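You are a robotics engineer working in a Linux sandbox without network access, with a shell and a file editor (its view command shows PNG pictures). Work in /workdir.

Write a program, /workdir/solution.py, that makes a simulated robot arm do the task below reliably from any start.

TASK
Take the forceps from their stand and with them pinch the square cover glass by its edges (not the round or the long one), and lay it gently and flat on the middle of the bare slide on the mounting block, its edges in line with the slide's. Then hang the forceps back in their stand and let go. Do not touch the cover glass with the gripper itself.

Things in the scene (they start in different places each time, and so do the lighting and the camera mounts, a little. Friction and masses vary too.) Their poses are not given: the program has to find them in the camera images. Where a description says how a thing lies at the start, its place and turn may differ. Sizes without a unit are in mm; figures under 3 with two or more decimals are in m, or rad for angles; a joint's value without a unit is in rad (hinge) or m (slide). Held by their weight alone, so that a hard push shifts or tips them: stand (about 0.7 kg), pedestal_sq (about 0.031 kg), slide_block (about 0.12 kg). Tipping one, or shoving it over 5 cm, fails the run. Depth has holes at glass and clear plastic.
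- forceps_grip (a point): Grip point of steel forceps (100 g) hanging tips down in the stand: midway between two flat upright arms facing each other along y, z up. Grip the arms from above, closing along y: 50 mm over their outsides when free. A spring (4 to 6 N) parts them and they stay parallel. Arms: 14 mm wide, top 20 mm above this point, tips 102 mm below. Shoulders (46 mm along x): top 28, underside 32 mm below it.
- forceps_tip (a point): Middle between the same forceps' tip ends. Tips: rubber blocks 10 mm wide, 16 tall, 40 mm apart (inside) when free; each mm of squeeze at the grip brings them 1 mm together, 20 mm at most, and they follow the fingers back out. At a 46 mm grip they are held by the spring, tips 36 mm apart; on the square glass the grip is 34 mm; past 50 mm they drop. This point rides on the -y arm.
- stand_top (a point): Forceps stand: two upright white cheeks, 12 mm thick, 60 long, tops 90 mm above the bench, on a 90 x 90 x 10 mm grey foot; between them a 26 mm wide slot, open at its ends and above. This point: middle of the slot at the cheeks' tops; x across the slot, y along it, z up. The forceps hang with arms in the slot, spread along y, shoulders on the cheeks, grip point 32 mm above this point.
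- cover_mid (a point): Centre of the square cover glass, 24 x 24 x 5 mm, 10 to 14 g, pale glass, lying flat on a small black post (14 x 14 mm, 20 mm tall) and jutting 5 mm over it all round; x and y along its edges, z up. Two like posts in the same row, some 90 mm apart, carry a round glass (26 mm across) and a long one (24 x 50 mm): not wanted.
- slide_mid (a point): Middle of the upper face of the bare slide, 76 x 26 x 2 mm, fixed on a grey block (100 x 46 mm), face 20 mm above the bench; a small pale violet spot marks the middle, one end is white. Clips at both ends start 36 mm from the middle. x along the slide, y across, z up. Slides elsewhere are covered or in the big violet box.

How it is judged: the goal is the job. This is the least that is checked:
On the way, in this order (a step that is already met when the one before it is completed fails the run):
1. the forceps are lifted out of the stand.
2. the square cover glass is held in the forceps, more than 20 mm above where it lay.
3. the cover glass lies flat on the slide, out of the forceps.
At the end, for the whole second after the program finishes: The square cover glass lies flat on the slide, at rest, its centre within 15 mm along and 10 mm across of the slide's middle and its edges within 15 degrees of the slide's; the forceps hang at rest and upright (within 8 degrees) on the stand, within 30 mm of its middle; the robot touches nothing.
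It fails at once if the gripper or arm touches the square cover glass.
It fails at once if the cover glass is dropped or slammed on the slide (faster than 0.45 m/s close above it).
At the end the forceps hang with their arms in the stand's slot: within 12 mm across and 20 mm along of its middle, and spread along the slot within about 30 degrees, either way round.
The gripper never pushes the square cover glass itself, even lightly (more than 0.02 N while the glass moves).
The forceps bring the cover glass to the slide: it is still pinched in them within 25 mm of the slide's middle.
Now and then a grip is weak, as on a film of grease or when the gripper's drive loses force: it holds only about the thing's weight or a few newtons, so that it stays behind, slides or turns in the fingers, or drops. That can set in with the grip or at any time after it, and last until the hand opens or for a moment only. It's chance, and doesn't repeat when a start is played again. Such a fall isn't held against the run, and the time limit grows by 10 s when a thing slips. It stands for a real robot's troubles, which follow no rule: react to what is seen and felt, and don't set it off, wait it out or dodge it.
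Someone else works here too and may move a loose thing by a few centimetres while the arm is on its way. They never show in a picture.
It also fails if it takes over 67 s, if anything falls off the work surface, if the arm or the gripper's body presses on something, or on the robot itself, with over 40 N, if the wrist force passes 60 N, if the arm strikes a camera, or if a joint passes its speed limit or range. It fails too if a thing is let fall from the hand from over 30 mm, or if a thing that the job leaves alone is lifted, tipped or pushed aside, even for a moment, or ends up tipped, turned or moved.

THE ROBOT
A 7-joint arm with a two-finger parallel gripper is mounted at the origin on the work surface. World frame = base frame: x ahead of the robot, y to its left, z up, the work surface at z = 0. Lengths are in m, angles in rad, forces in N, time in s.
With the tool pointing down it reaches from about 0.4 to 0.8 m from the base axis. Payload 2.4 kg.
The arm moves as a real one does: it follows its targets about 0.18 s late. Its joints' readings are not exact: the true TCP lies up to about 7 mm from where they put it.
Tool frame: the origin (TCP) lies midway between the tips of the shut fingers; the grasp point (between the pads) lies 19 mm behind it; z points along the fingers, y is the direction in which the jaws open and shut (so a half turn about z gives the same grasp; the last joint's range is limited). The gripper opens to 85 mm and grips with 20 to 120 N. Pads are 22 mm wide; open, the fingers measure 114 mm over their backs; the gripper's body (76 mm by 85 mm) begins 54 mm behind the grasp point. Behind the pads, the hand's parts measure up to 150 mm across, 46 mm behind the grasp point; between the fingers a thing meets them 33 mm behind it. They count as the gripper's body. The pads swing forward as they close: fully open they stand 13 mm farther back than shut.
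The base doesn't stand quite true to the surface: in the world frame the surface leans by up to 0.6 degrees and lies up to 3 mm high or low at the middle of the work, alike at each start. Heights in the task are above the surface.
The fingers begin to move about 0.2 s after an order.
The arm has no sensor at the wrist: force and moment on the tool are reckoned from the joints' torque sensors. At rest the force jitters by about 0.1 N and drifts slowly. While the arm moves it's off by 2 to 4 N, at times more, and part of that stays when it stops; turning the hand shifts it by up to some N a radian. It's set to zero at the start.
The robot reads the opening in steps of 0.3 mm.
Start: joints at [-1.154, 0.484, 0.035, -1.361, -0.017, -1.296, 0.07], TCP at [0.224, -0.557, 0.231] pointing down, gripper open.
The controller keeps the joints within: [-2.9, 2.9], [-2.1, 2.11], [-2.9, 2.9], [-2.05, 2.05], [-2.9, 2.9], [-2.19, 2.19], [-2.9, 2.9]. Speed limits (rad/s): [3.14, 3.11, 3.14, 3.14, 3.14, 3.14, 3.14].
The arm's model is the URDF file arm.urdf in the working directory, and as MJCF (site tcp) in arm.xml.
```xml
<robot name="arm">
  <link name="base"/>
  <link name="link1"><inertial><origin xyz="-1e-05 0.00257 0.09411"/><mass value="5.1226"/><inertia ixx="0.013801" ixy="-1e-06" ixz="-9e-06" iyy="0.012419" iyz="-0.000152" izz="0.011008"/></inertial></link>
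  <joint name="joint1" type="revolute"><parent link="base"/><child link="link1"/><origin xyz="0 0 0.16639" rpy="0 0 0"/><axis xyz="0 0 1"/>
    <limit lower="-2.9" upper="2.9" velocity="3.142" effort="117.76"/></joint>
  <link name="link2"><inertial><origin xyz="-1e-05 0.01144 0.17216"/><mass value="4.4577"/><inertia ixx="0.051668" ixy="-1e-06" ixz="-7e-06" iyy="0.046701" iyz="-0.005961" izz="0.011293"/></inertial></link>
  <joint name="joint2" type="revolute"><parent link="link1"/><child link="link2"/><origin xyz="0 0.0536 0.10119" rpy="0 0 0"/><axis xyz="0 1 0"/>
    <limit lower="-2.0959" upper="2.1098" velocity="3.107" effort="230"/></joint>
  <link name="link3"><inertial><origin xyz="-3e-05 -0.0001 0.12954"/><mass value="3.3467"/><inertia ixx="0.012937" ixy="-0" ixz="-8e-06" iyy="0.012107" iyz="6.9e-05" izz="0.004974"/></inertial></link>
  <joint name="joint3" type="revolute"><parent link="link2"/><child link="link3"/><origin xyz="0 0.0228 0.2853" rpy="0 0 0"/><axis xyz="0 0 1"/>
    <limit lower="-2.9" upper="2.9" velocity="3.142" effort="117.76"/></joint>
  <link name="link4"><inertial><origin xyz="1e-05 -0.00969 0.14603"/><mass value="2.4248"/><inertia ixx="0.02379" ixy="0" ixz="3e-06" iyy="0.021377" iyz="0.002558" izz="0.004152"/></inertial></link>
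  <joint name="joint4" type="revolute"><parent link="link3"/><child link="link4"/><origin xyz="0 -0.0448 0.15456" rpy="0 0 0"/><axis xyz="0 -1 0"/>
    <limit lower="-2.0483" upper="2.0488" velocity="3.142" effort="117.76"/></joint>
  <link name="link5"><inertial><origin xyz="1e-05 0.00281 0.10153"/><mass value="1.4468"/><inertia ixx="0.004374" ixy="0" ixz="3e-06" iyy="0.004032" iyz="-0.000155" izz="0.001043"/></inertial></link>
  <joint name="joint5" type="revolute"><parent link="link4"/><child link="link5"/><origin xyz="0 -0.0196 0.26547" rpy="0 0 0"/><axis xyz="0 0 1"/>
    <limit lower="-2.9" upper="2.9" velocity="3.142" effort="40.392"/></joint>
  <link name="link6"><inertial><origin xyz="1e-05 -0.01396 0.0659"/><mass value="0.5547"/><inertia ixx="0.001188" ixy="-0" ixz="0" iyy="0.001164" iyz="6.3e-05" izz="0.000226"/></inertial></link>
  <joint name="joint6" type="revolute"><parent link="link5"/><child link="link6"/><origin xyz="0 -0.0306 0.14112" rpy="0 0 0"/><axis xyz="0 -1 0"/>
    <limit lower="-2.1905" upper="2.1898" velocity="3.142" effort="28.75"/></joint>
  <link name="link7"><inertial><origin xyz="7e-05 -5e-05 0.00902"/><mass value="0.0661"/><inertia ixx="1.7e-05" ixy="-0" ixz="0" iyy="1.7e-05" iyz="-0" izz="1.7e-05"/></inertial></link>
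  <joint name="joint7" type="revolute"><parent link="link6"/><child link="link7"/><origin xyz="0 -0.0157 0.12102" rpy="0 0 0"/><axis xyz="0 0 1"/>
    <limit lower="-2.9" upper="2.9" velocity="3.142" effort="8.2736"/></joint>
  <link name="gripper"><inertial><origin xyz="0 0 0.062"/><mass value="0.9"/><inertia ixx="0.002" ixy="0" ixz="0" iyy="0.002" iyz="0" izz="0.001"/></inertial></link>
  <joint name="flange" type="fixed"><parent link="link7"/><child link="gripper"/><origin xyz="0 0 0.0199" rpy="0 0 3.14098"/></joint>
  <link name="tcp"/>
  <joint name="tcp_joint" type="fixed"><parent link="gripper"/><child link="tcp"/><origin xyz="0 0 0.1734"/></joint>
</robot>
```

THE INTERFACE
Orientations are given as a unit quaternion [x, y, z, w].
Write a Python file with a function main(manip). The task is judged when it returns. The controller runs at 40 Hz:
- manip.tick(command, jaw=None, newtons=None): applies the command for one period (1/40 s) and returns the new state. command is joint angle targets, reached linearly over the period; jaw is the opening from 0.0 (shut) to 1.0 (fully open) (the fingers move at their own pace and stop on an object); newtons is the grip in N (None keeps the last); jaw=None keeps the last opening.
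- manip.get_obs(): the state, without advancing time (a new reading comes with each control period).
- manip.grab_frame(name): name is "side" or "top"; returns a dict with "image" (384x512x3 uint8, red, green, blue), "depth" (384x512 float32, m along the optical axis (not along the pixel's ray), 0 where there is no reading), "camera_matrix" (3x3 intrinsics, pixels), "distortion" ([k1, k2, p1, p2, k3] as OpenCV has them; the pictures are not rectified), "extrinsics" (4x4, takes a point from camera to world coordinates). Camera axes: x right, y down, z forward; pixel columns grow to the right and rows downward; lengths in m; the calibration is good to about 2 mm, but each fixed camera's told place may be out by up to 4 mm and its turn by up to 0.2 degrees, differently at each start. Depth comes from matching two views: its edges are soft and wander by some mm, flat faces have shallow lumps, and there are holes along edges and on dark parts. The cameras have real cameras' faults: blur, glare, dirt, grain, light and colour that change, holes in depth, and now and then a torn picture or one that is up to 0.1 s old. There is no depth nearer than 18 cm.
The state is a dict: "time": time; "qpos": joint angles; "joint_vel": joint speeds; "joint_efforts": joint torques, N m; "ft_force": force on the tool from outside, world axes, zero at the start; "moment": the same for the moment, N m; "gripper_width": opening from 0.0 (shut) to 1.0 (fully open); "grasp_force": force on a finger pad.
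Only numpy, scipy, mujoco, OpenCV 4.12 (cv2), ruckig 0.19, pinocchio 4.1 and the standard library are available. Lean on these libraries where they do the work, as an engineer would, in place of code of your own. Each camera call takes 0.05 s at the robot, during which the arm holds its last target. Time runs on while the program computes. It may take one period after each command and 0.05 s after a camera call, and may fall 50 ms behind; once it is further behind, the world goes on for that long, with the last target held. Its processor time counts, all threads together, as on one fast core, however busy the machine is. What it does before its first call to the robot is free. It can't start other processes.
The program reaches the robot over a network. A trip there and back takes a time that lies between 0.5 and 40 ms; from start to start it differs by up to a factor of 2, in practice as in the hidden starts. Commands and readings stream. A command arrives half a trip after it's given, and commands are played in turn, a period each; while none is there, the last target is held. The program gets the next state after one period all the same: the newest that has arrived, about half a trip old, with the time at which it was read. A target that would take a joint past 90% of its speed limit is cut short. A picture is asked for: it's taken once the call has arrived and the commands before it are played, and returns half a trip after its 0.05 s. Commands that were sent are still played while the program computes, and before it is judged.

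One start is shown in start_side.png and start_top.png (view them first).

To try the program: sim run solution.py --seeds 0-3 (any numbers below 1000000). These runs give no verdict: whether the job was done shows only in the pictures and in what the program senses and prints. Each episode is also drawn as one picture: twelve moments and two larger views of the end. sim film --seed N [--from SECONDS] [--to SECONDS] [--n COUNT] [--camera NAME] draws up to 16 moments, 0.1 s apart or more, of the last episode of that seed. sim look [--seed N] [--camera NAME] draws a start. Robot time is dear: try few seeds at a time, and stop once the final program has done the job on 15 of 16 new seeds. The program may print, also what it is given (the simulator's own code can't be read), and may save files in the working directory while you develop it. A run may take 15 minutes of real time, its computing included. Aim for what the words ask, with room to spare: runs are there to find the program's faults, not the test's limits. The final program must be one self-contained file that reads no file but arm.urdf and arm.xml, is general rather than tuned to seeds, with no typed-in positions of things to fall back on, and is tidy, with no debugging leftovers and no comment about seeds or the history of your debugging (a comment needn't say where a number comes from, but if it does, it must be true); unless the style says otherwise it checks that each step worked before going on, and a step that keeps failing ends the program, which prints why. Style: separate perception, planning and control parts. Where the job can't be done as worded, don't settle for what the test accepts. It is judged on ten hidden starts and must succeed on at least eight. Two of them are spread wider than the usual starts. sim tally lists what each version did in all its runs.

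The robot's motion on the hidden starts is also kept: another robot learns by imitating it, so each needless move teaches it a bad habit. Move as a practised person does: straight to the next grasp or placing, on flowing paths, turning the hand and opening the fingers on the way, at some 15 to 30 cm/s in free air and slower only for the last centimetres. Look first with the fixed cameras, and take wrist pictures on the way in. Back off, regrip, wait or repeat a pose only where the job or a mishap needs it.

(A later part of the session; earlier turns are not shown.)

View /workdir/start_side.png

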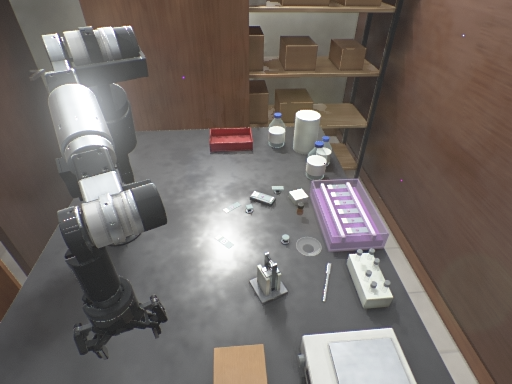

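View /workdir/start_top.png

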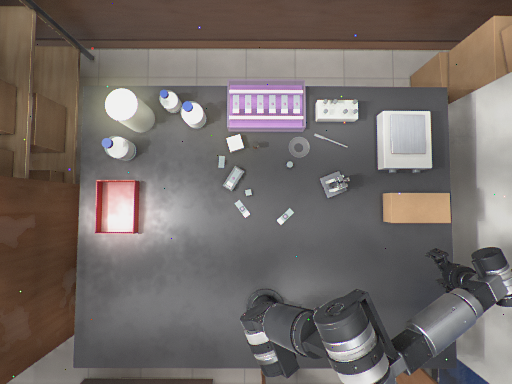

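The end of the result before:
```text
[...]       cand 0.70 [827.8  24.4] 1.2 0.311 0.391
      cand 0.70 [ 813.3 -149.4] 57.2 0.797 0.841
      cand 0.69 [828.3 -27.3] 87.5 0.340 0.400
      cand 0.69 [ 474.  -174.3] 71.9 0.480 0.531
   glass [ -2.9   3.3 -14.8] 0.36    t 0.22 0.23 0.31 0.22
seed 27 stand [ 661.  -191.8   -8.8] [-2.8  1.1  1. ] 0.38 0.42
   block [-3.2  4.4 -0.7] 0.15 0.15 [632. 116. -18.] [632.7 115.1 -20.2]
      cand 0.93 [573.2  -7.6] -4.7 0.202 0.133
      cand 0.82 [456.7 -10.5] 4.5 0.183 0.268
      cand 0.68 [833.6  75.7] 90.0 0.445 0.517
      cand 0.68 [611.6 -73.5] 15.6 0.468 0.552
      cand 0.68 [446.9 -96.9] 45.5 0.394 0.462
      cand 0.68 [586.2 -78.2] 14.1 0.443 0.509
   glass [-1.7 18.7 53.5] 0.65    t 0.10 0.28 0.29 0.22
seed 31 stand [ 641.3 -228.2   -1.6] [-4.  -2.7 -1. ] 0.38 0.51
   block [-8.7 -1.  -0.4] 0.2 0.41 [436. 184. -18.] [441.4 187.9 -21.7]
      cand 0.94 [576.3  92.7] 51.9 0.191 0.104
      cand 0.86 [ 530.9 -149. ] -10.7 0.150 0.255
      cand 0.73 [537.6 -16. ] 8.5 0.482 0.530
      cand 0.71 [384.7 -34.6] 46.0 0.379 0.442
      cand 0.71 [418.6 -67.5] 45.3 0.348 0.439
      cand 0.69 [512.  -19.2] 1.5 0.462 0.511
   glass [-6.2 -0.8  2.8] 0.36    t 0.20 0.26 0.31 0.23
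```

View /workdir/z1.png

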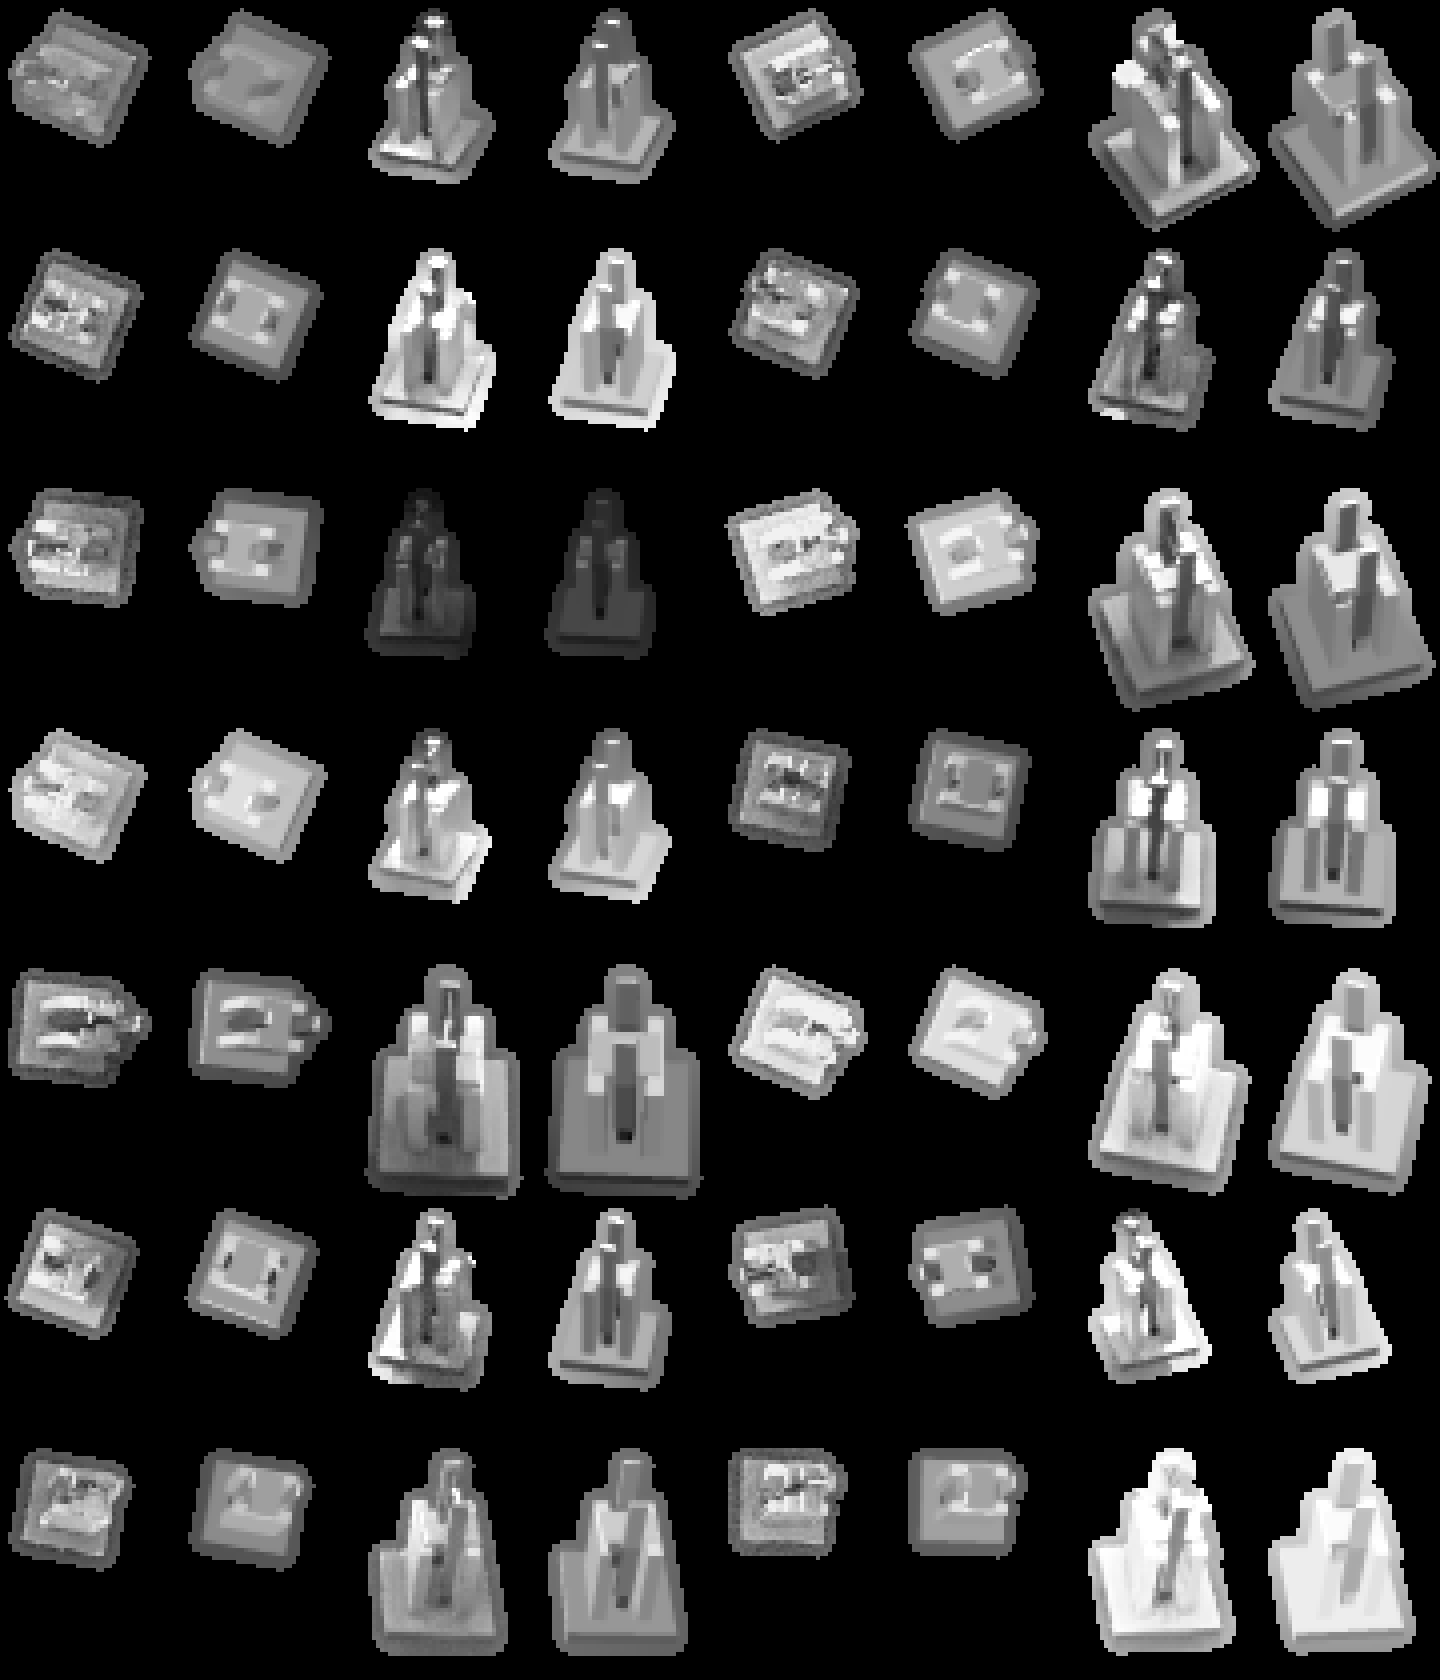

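```bash
cd /workdir; cat > motion.py <<'E'


# ----------------------------------------------------------------------------------------
# Planning: paths of the point between the pads, as poses in the bench frame
# ----------------------------------------------------------------------------------------

PERIOD = 1 / 40
CRUISE = 0.28
ACCELERATION = 0.8
TURN_RATE = 1.3
INNER_REACH = 0.43


def rounded(corners, radius, step=0.5 * MM):
    """Evenly spaced points along a polyline whose corners are rounded off."""
    points = [corners[0]]
    t = np.linspace(0, 1, 24)[:, None]
    for i in range(1, len(corners) - 1):
        ends = []
        for j in (i - 1, i + 1):
            leg = corners[j] - corners[i]
            share = 1 if j in (0, len(corners) - 1) else 0.5
            ends.append(corners[i] + leg * min(share, radius[i - 1][j > i] / max(np.linalg.norm(leg), 1e-9)))
        points.extend((1 - t) ** 2 * ends[0] + 2 * t * (1 - t) * corners[i] + t ** 2 * ends[1])
    points = np.array([*points, corners[-1]])
    along = np.r_[0, np.cumsum(np.linalg.norm(np.diff(points, axis=0), axis=1))]
    even = np.linspace(0, along[-1], int(along[-1] / step) + 3)
    return np.array([np.interp(even, along, column) for column in points.T]).T


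def timed(poses, arrival=CRUISE, slow_zone=0.0):
    """One pose per control period along a path, slowed for bends, turning and the last stretch."""
    steps = np.diff(poses, axis=0)
    lengths = np.maximum(np.linalg.norm(steps[:, :3], axis=1), 1e-7)
    left = np.cumsum(lengths[::-1])[::-1]
    bend = np.linalg.norm(np.gradient(steps[:, :3] / lengths[:, None], axis=0), axis=1) / lengths
    limit = np.minimum.reduce([np.where(left <= slow_zone, arrival, CRUISE),
                               np.sqrt(1.5 * ACCELERATION / (bend + 1e-6)),
                               TURN_RATE * lengths / (np.abs(steps[:, 3]) + 1e-9)]) ** 2
    done = left[0] - left + lengths / 2
    ramp = 2 * ACCELERATION * done
    limit = np.minimum.reduce([limit, ramp, 2 * ACCELERATION * (left - lengths / 2)])
    limit = np.minimum.accumulate(limit - ramp) + ramp
    limit = np.minimum.accumulate((limit + ramp)[::-1])[::-1] - ramp
    times = np.r_[0, np.cumsum(lengths / np.sqrt(limit))]
    ticks = np.arange(-2, times[-1] / PERIOD + 3) * PERIOD
    samples = np.array([np.interp(ticks, times, column) for column in poses.T]).T
    return ndimage.uniform_filter1d(samples, 5, axis=0, mode="nearest")


def straight(start, goal, **pace):
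    return timed(np.linspace(start, goal, 60), **pace)


def arch(start, goal, leave, enter, **pace):
    """Up to the height `leave`, across to the height `enter` over the goal, and down."""
    corners = np.array([start[:3], (*start[:2], leave), (*goal[:2], enter), goal[:3]])
    points = rounded(corners, [(25 * MM, 50 * MM), (50 * MM, 25 * MM)])
    across = np.r_[0, np.cumsum(np.linalg.norm(np.diff(points[:, :2], axis=0), axis=1))]
    across /= max(across[-1], 1e-9)
    reach = np.linalg.norm(points[:, :2], axis=1)
    bulge = max(0, min(INNER_REACH, reach[0], reach[-1]) - reach.min())
    points[:, :2] *= (1 + 4 * across * (1 - across) * bulge / reach)[:, None]
    yaws = start[3] + (goal[3] - start[3]) * across * across * (3 - 2 * across)
    return timed(np.c_[points, yaws], **pace)


# ----------------------------------------------------------------------------------------
# Control
# ----------------------------------------------------------------------------------------

JAW_SPAN = 85 * MM
HOLD_WIDTH = 46 * MM
PAD_SETBACK = 21.3 * MM     # from the TCP to the pads' middle at HOLD_WIDTH
GRIP_FORCE = 20


class Arm:
    """Moves the point between the pads through bench-frame poses, the tool pointing down."""

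    def __init__(self, manip):
        self.manip = manip
        self.model = mujoco.MjModel.from_xml_path("arm.xml")
        self.data = mujoco.MjData(self.model)
        self.site = self.model.site("tcp").id
        self.bench = np.eye(4)
        self.state = manip.get_obs()
        self.joints = np.array(self.state["qpos"], float)
        self.jaw = 1.0

    def forward(self, joints):
        self.data.qpos[:] = joints
        mujoco.mj_kinematics(self.model, self.data)
        return self.data.site_xpos[self.site], self.data.site_xmat[self.site].reshape(3, 3)

    def pose_at(self, joints):
        tcp, axes = self.forward(joints)
        point = (tcp - PAD_SETBACK * axes[:, 2] - self.bench[:3, 3]) @ self.bench[:3, :3]
        return np.array([*point, np.arctan2(-axes[1, 0], -axes[0, 0])])

    @property
    def target(self):
        return self.pose_at(self.joints)

    @property
    def pose(self):
        return self.pose_at(self.state["qpos"])

    @property
    def width(self):
        return self.state["gripper_width"] * JAW_SPAN

    def solve(self, pose):
        """Joints for a pose near the present target, with the elbow drawn upright."""
        axes = self.bench[:3, :3] @ turn(pose[3]) @ np.diag([-1, 1, -1])
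        tcp = transform(self.bench, pose[:3]) + PAD_SETBACK * axes[:, 2]
        joints = self.joints.copy()
        jacobian = np.zeros((7, 7))
        jacobian[6, 2] = 1
        for _ in range(3):
            now, now_axes = self.forward(joints)
            mujoco.mj_comPos(self.model, self.data)
            mujoco.mj_jacSite(self.model, self.data, jacobian[:3], jacobian[3:6], self.site)
            error = np.r_[tcp - now, np.cross(now_axes.T, axes.T).sum(0) / 2, 0]
            joints += np.linalg.solve(jacobian.T @ jacobian + 1e-6 * np.eye(7), jacobian.T @ error)
        low, high = self.model.jnt_range.T
        return np.clip(joints, low + 0.005, high - 0.005)

    def step(self, pose=None):
        if pose is not None:
            self.joints = self.solve(pose)
        self.state = self.manip.tick(self.joints, jaw=self.jaw, newtons=GRIP_FORCE)

    def follow(self, path):
        for pose in path:
            self.step(pose)

    def wait(self, seconds):
        for _ in range(round(seconds / PERIOD)):
            self.step()
E
cat > exp1.py <<'E'

import pickle
class Rec:
    def __init__(s,m): s.m=m; s.log=[]; s.fr=[]; s.tag=''
    def tick(s,c,jaw=None,newtons=None):
        o=s.m.tick(c,jaw=jaw,newtons=newtons); s.log.append((s.tag,np.array(c),jaw,o)); return o
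    def get_obs(s): return s.m.get_obs()
    def grab_frame(s,n):
        f=dict(s.m.grab_frame(n)); f.update(name=n,tag=s.tag,obs=s.m.get_obs()); s.fr.append(f); return f
def main(m):
    m=Rec(m)
    try: run(m)
    finally: pickle.dump((m.log,m.fr,m.info),open('data/new.pkl','wb'))
def run(m):
    np.set_printoptions(precision=4,suppress=True)
    arm=Arm(m);m.tag='start'
    fr=[m.grab_frame(n) for i in range(4) for n in ('top','side')]
    V=[View(Camera(fr[k]['name'],fr[k]),fr[k::2]) for k in (0,1)];arm.bench=level_cameras(V)
    stand=find_stand(*V);b=guess_block(V,WORK_AREA);bs=[fit([v],BLOCK,b,blurs=(1.5,.7,0))[0] for v in V]
    d=(bs[1]-bs[0])[:2]/2;V[0].camera.pose[:2,3]+=d;V[1].camera.pose[:2,3]-=d
    block=np.mean(bs,0);glass=find_glass(*V,block);stand=fit(V,LOADED_STAND,stand)[0]
    m.info=dict(stand=stand,block=block,glass=glass,bench=arm.bench,cams=[v.camera.pose for v in V]);print(m.info,arm.target)
    def snap(t):
        m.tag=t;arm.wait(.3)
        for n in ('side','top','side','side'): m.grab_frame(n)
    def P(p,z,yaw): return np.array([p[0],p[1],z+FORCEPS_LENGTH,yaw])
    ys=nearest_turn(stand[3],0,np.pi);yg=nearest_turn(glass[3],0,np.pi/2);yb=nearest_turn(block[3],yg,np.pi/2)
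    m.tag='go';arm.jaw=72/85;arm.follow(arch(arm.target,P(stand,.075,ys),.24,.215));snap('overstand')
    m.tag='down';arm.follow(straight(arm.target,P(stand,.02,ys),arrival=.05,slow_zone=.01));snap('atstand')
    m.tag='close';arm.jaw=46/85;arm.wait(1);snap('gripped')
    m.tag='toglass';arm.follow(arch(arm.target,P(glass,.045,yg),.245,.2));snap('overglass')
    m.tag='down2';arm.follow(straight(arm.target,P(glass,.0225,yg),arrival=.03,slow_zone=.01));snap('atglass')
    m.tag='pinch';arm.jaw=25/85;arm.wait(1);snap('pinched')
    m.tag='toslide';arm.follow(arch(arm.target,P(block,.045,yb),.18,.18));snap('overslide')
    m.tag='down3';arm.follow(straight(arm.target,P(block,.027,yb)));arm.wait(.3);f0=arm.state['ft_force'][2]
    m.tag='touch';p=arm.target
    while p[2]>.118 and arm.state['ft_force'][2]-f0<3: p[2]-=.005/40;arm.step(p)
    print('touch',arm.pose);snap('touched')
    m.tag='release';arm.jaw=46/85;arm.wait(.8)
    m.tag='up';arm.follow(straight(arm.target,P(block,.06,yb)));snap('released')
    m.tag='back';arm.follow(arch(arm.target,P(stand,.11,ys),.23,.23));snap('overstand2')
    m.tag='down4';arm.follow(straight(arm.target,P(stand,.02,ys),arrival=.02,slow_zone=.008));snap('hung')
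    m.tag='open';arm.jaw=72/85;arm.wait(.8);arm.follow(straight(arm.target,P(stand,.09,ys)));snap('end')
E
cat percep.py motion.py exp1.py > e1.py; sim run e1.py --seeds 0 --film; mv data/new.pkl data/r0.pkl; ls pics
```

```text
seed 0: stopped at 30.52 s: the program stopped with an error, or used up its computing time (30.52 s, 0.65 s of it while the program computed)
  peaks (forces smoothed over 0.04 s; joint_speed as a share of its limit): {'wrist_N': 0.85, 'joint_speed': 0.48}
  printed:
    Traceback (most recent call last):
      File "/workdir/e1.py", line 548, in main
        finally: pickle.dump((m.log,m.fr,m.info),open('data/new.pkl','wb'))
                 ~~~~~~~~~~~^^^^^^^^^^^^^^^^^^^^^^^^^^^^^^^^^^^^^^^^^^^^^^^
    OSError: [Errno 27] File too large
          cand 0.94 [488.8 -29.7] 39.5 0.250 0.120
          cand 0.88 [595.3 -59.5] -7.4 0.101 0.246
          cand 0.77 [602.1  84.3] -2.2 0.490 0.503
          cand 0.77 [578.5  84.2] 1.9 0.533 0.563
          cand 0.70 [409.   85.2] 34.9 0.358 0.406
          cand 0.69 [371.9  54. ] 38.2 0.337 0.404
    {'stand': array([ 0.4261,  0.3048,  0.    , -0.4213]), 'block': array([ 0.4794, -0.118 ,  0.    ,  0.2665]), 'glass': array([ 0.5953, -0.0595,  0.    , -0.1284]), 'bench': array([[ 1.    , -0.    , -0.0055,  0.    ],
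           [-0.    ,  1.    , -0.0007,  0.    ],
           [ 0.0055,  0.0007,  1.    ,  0.0003],
           [ 0.    ,  0.    ,  0.    ,  1.    ]]), 'cams': [array([[-0.0059, -0.9977,  0.068 ,  0.4404],
           [-1.    ,  0.0056, -0.0045,  0.0119],
           [ 0.0041, -0.068 , -0.9977,  1.2433],
           [ 0.    ,  0.    ,  0.    ,  1.    ]]), array([[ 0.9937, -0.0631,  0.0924,  0.4208],
           [-0.1113, -0.6402,  0.7601, -0.8526],
           [ 0.0112, -0.7656, -0.6432,  0.8373],
           [ 0.    ,  0.    ,  0.    ,  1.    ]])]} [ 0.2254 -0.556   0.2504  1.9537]
    touch [ 0.4794 -0.1181  0.1188  0.2663]
seed 0 drawn, picture: /workdir/pics/film_15_0.png
1 run
film_15_0.png
```

View /workdir/pics/film_15_0.png

```bash
cd /workdir; ls -la data/r0.pkl; rm data/r0.pkl
```

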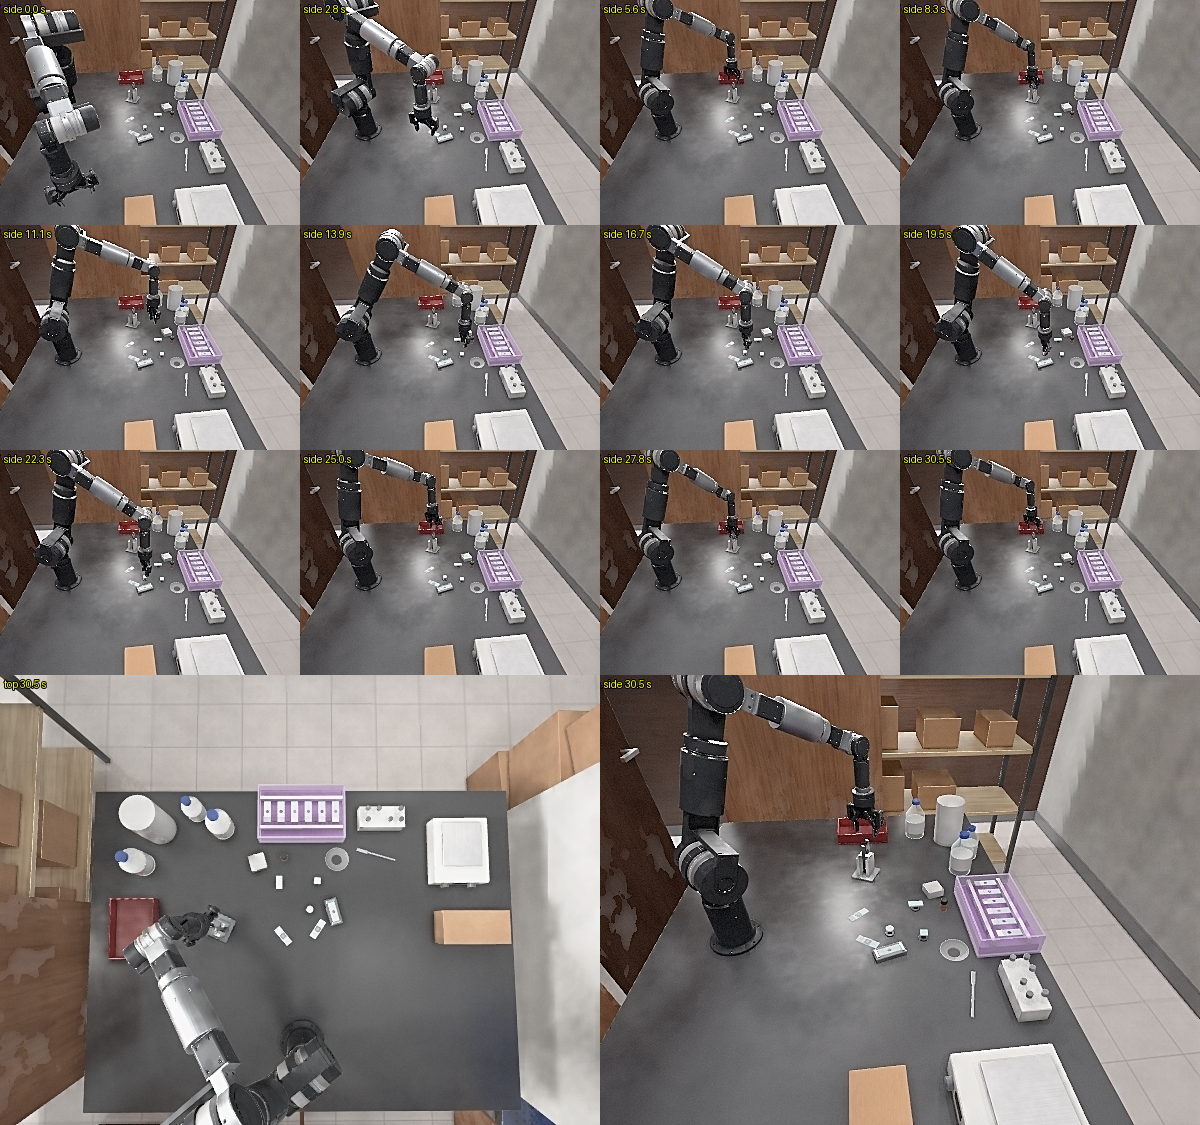

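```text
-rw-r--r-- 1 agent agent 67108864 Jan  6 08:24 data/r0.pkl
```

```bash
cd /workdir; sed -i 's/np.diag(\[-1, 1, -1\])/np.diag([1, -1, -1])/; s/np.arctan2(-axes\[1, 0\], -axes\[0, 0\])/np.arctan2(axes[1, 0], axes[0, 0])/' motion.py
sed -i '/print(.      cand/d' percep.py
python3 - <<'E'
s=open('exp1.py').read()
s=s.replace("finally: pickle.dump((m.log,m.fr,m.info),open('data/new.pkl','wb'))","""finally:
        import os;os.makedirs('data/new',exist_ok=True)
        pickle.dump((m.log,m.info),open('data/new/log.pkl','wb'))
        for i,f in enumerate(m.fr): pickle.dump(f,open('data/new/f%03d.pkl'%i,'wb'))""")
open('exp1.py','w').write(s)
E
cat >> util.py <<'E'
def run(name):
    log,info=pickle.load(open('data/%s/log.pkl'%name,'rb'))
    return log,info,[pickle.load(open(f,'rb')) for f in sorted(glob.glob('data/%s/f*.pkl'%name))]
def plot(series,t,marks=(),W=1800,H=170):
    rows=[]
    for name,ys in series:
        ys=np.atleast_2d(ys);im=np.full((H,W,3),255,np.uint8);lo,hi=ys.min(),ys.max()+1e-9
        X=lambda t_:((t_-t[0])/(t[-1]-t[0])*(W-1))
        for tm,l in marks: cv2.line(im,(int(X(tm)),0),(int(X(tm)),H),(210,210,210));cv2.putText(im,l[:7],(int(X(tm)),H-4),0,.35,(90,90,90))
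        for y,c in zip(ys,[(0,0,220),(0,150,0),(220,0,0),(0,0,0)]): cv2.polylines(im,[np.c_[X(t),(hi-y)/(hi-lo)*(H-20)+5].astype(np.int32)],False,c,1)
        cv2.putText(im,'%s [%.2f, %.2f]'%(name,lo,hi),(5,14),0,.5,(0,0,0));im[-1]=0;rows.append(im)
    return np.vstack(rows)
E
cat percep.py motion.py exp1.py > e1.py; sim run e1.py --seeds 0; mv data/new data/r0
cat > t3.py <<'E'
import sys,util;from e1 import *
log,info,fr=util.run(sys.argv[1])
class M:
    def get_obs(s): return log[0][3]
arm=Arm(M());arm.bench=info['bench']
t=np.array([l[3]['time'] for l in log]);marks=[(t[i],log[i][0]) for i in range(len(log)) if i==0 or log[i][0]!=log[i-1][0]]
P=np.array([arm.pose_at(l[3]['qpos']) for l in log]);C=np.array([arm.pose_at(l[1]) for l in log]);g=lambda k:np.array([l[3][k] for l in log])
cv2.imwrite('z1.png',util.plot([('z',[P[:,2]*1e3,C[:,2]*1e3]),('err',np.clip((P-C)[:,:3].T*1e3,-2,2)),('F',g('ft_force').T),('M',g('moment').T),('w',g('gripper_width')*85),('gf',g('grasp_force'))],t,marks))
ims=[]
for tag in dict.fromkeys(f['tag'] for f in fr):
    if tag=='start':continue
    F=[f for f in fr if f['tag']==tag and f['name']=='side'];c=Camera('side',F[0]);c.pose=info['cams'][1];v=View(c,F)
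    p=arm.pose_at(F[0]['obs']['qpos']);u,w=c.project(p[:3]-(0,0,.07)).astype(int)
    print(tag,np.round(p*1e3,1),round(F[0]['obs']['gripper_width']*85,1),round(F[0]['obs']['grasp_force'],1),F[0]['obs']['ft_force'].round(2))
    I=np.mean([f['image'] for f in F],0).astype(np.uint8)[w-35:w+30,u-24:u+24,::-1];I=cv2.resize(I,None,fx=8,fy=8,interpolation=cv2.INTER_CUBIC)
    for q in c.project(Shape(*forceps(F[0]['obs']['gripper_width']*85,-102)).placed(p)): cv2.circle(I,tuple(((q-(u-24,w-35)+.5)*8).astype(int)),1,(0,0,255),-1)
    cv2.putText(I,tag,(5,15),0,.6,(0,255,255));ims.append(I)
cv2.imwrite('z2.png',util.grid(ims,5))
E
python3 t3.py r0
```

View /workdir/z1.png

View /workdir/z2.png

```text
seed 0: ran (29.07 s, 0.65 s of it while the program computed)
  peaks (forces smoothed over 0.04 s; joint_speed as a share of its limit): {'wrist_N': 9.17, 'joint_speed': 0.39}
  printed:
    {'stand': array([ 0.4261,  0.3048,  0.    , -0.4213]), 'block': array([ 0.4794, -0.118 ,  0.    ,  0.2665]), 'glass': array([ 0.5953, -0.0595,  0.    , -0.1284]), 'bench': array([[ 1.    , -0.    , -0.0055,  0.    ],
           [-0.    ,  1.    , -0.0007,  0.    ],
           [ 0.0055,  0.0007,  1.    ,  0.0003],
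           [ 0.    ,  0.    ,  0.    ,  1.    ]]), 'cams': [array([[-0.0059, -0.9977,  0.068 ,  0.4404],
           [-1.    ,  0.0056, -0.0045,  0.0119],
           [ 0.0041, -0.068 , -0.9977,  1.2433],
           [ 0.    ,  0.    ,  0.    ,  1.    ]]), array([[ 0.9937, -0.0631,  0.0924,  0.4208],
           [-0.1113, -0.6402,  0.7601, -0.8526],
           [ 0.0112, -0.7656, -0.6432,  0.8373],
           [ 0.    ,  0.    ,  0.    ,  1.    ]])]} [ 0.2254 -0.556   0.2504 -1.1879]
    touch [ 0.4795 -0.1181  0.1251  0.2663]
seed 0 drawn, picture: /workdir/pics/film_16_0.png
1 run
overstand [ 426.4  304.7  177.7 -422. ] 72.1 0.0 [-7.48 -1.85  0.49]
atstand [ 426.2  305.   122.5 -421.3] 72.1 0.0 [-5.82  0.06  0.25]
gripped [ 426.3  304.7  122.2 -420.6] 46.1 5.4 [-6.9  -1.45  8.32]
overglass [ 595.5  -59.2  147.9 -127.9] 46.1 4.5 [-8.59 -1.47 -1.82]
atglass [ 595.3  -59.5  124.7 -128.4] 46.1 4.5 [-7.17 -0.82 -0.74]
pinched [ 595.4  -59.5  124.7 -128.4] 31.6 19.7 [-7.76 -0.4   5.2 ]
overslide [ 479.9 -117.8  147.5  266.7] 31.6 19.8 [-10.    -4.21  -0.56]
touched [ 479.8 -118.2  124.9  266.3] 31.6 20.0 [-10.66  -5.37   6.58]
released [ 479.2 -117.9  161.3  266.7] 46.1 4.3 [-6.91 -5.59 -3.6 ]
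overstand2 [ 426.   304.5  212.5 -421.6] 46.1 4.3 [-6.69 -1.95 -0.85]
hung [ 426.1  305.   122.3 -421.2] 46.1 4.4 [-7.51 -0.03 -0.5 ]
end [ 426.   304.4  191.  -421.6] 72.1 0.0 [-4.6   0.31 -2.58]
```

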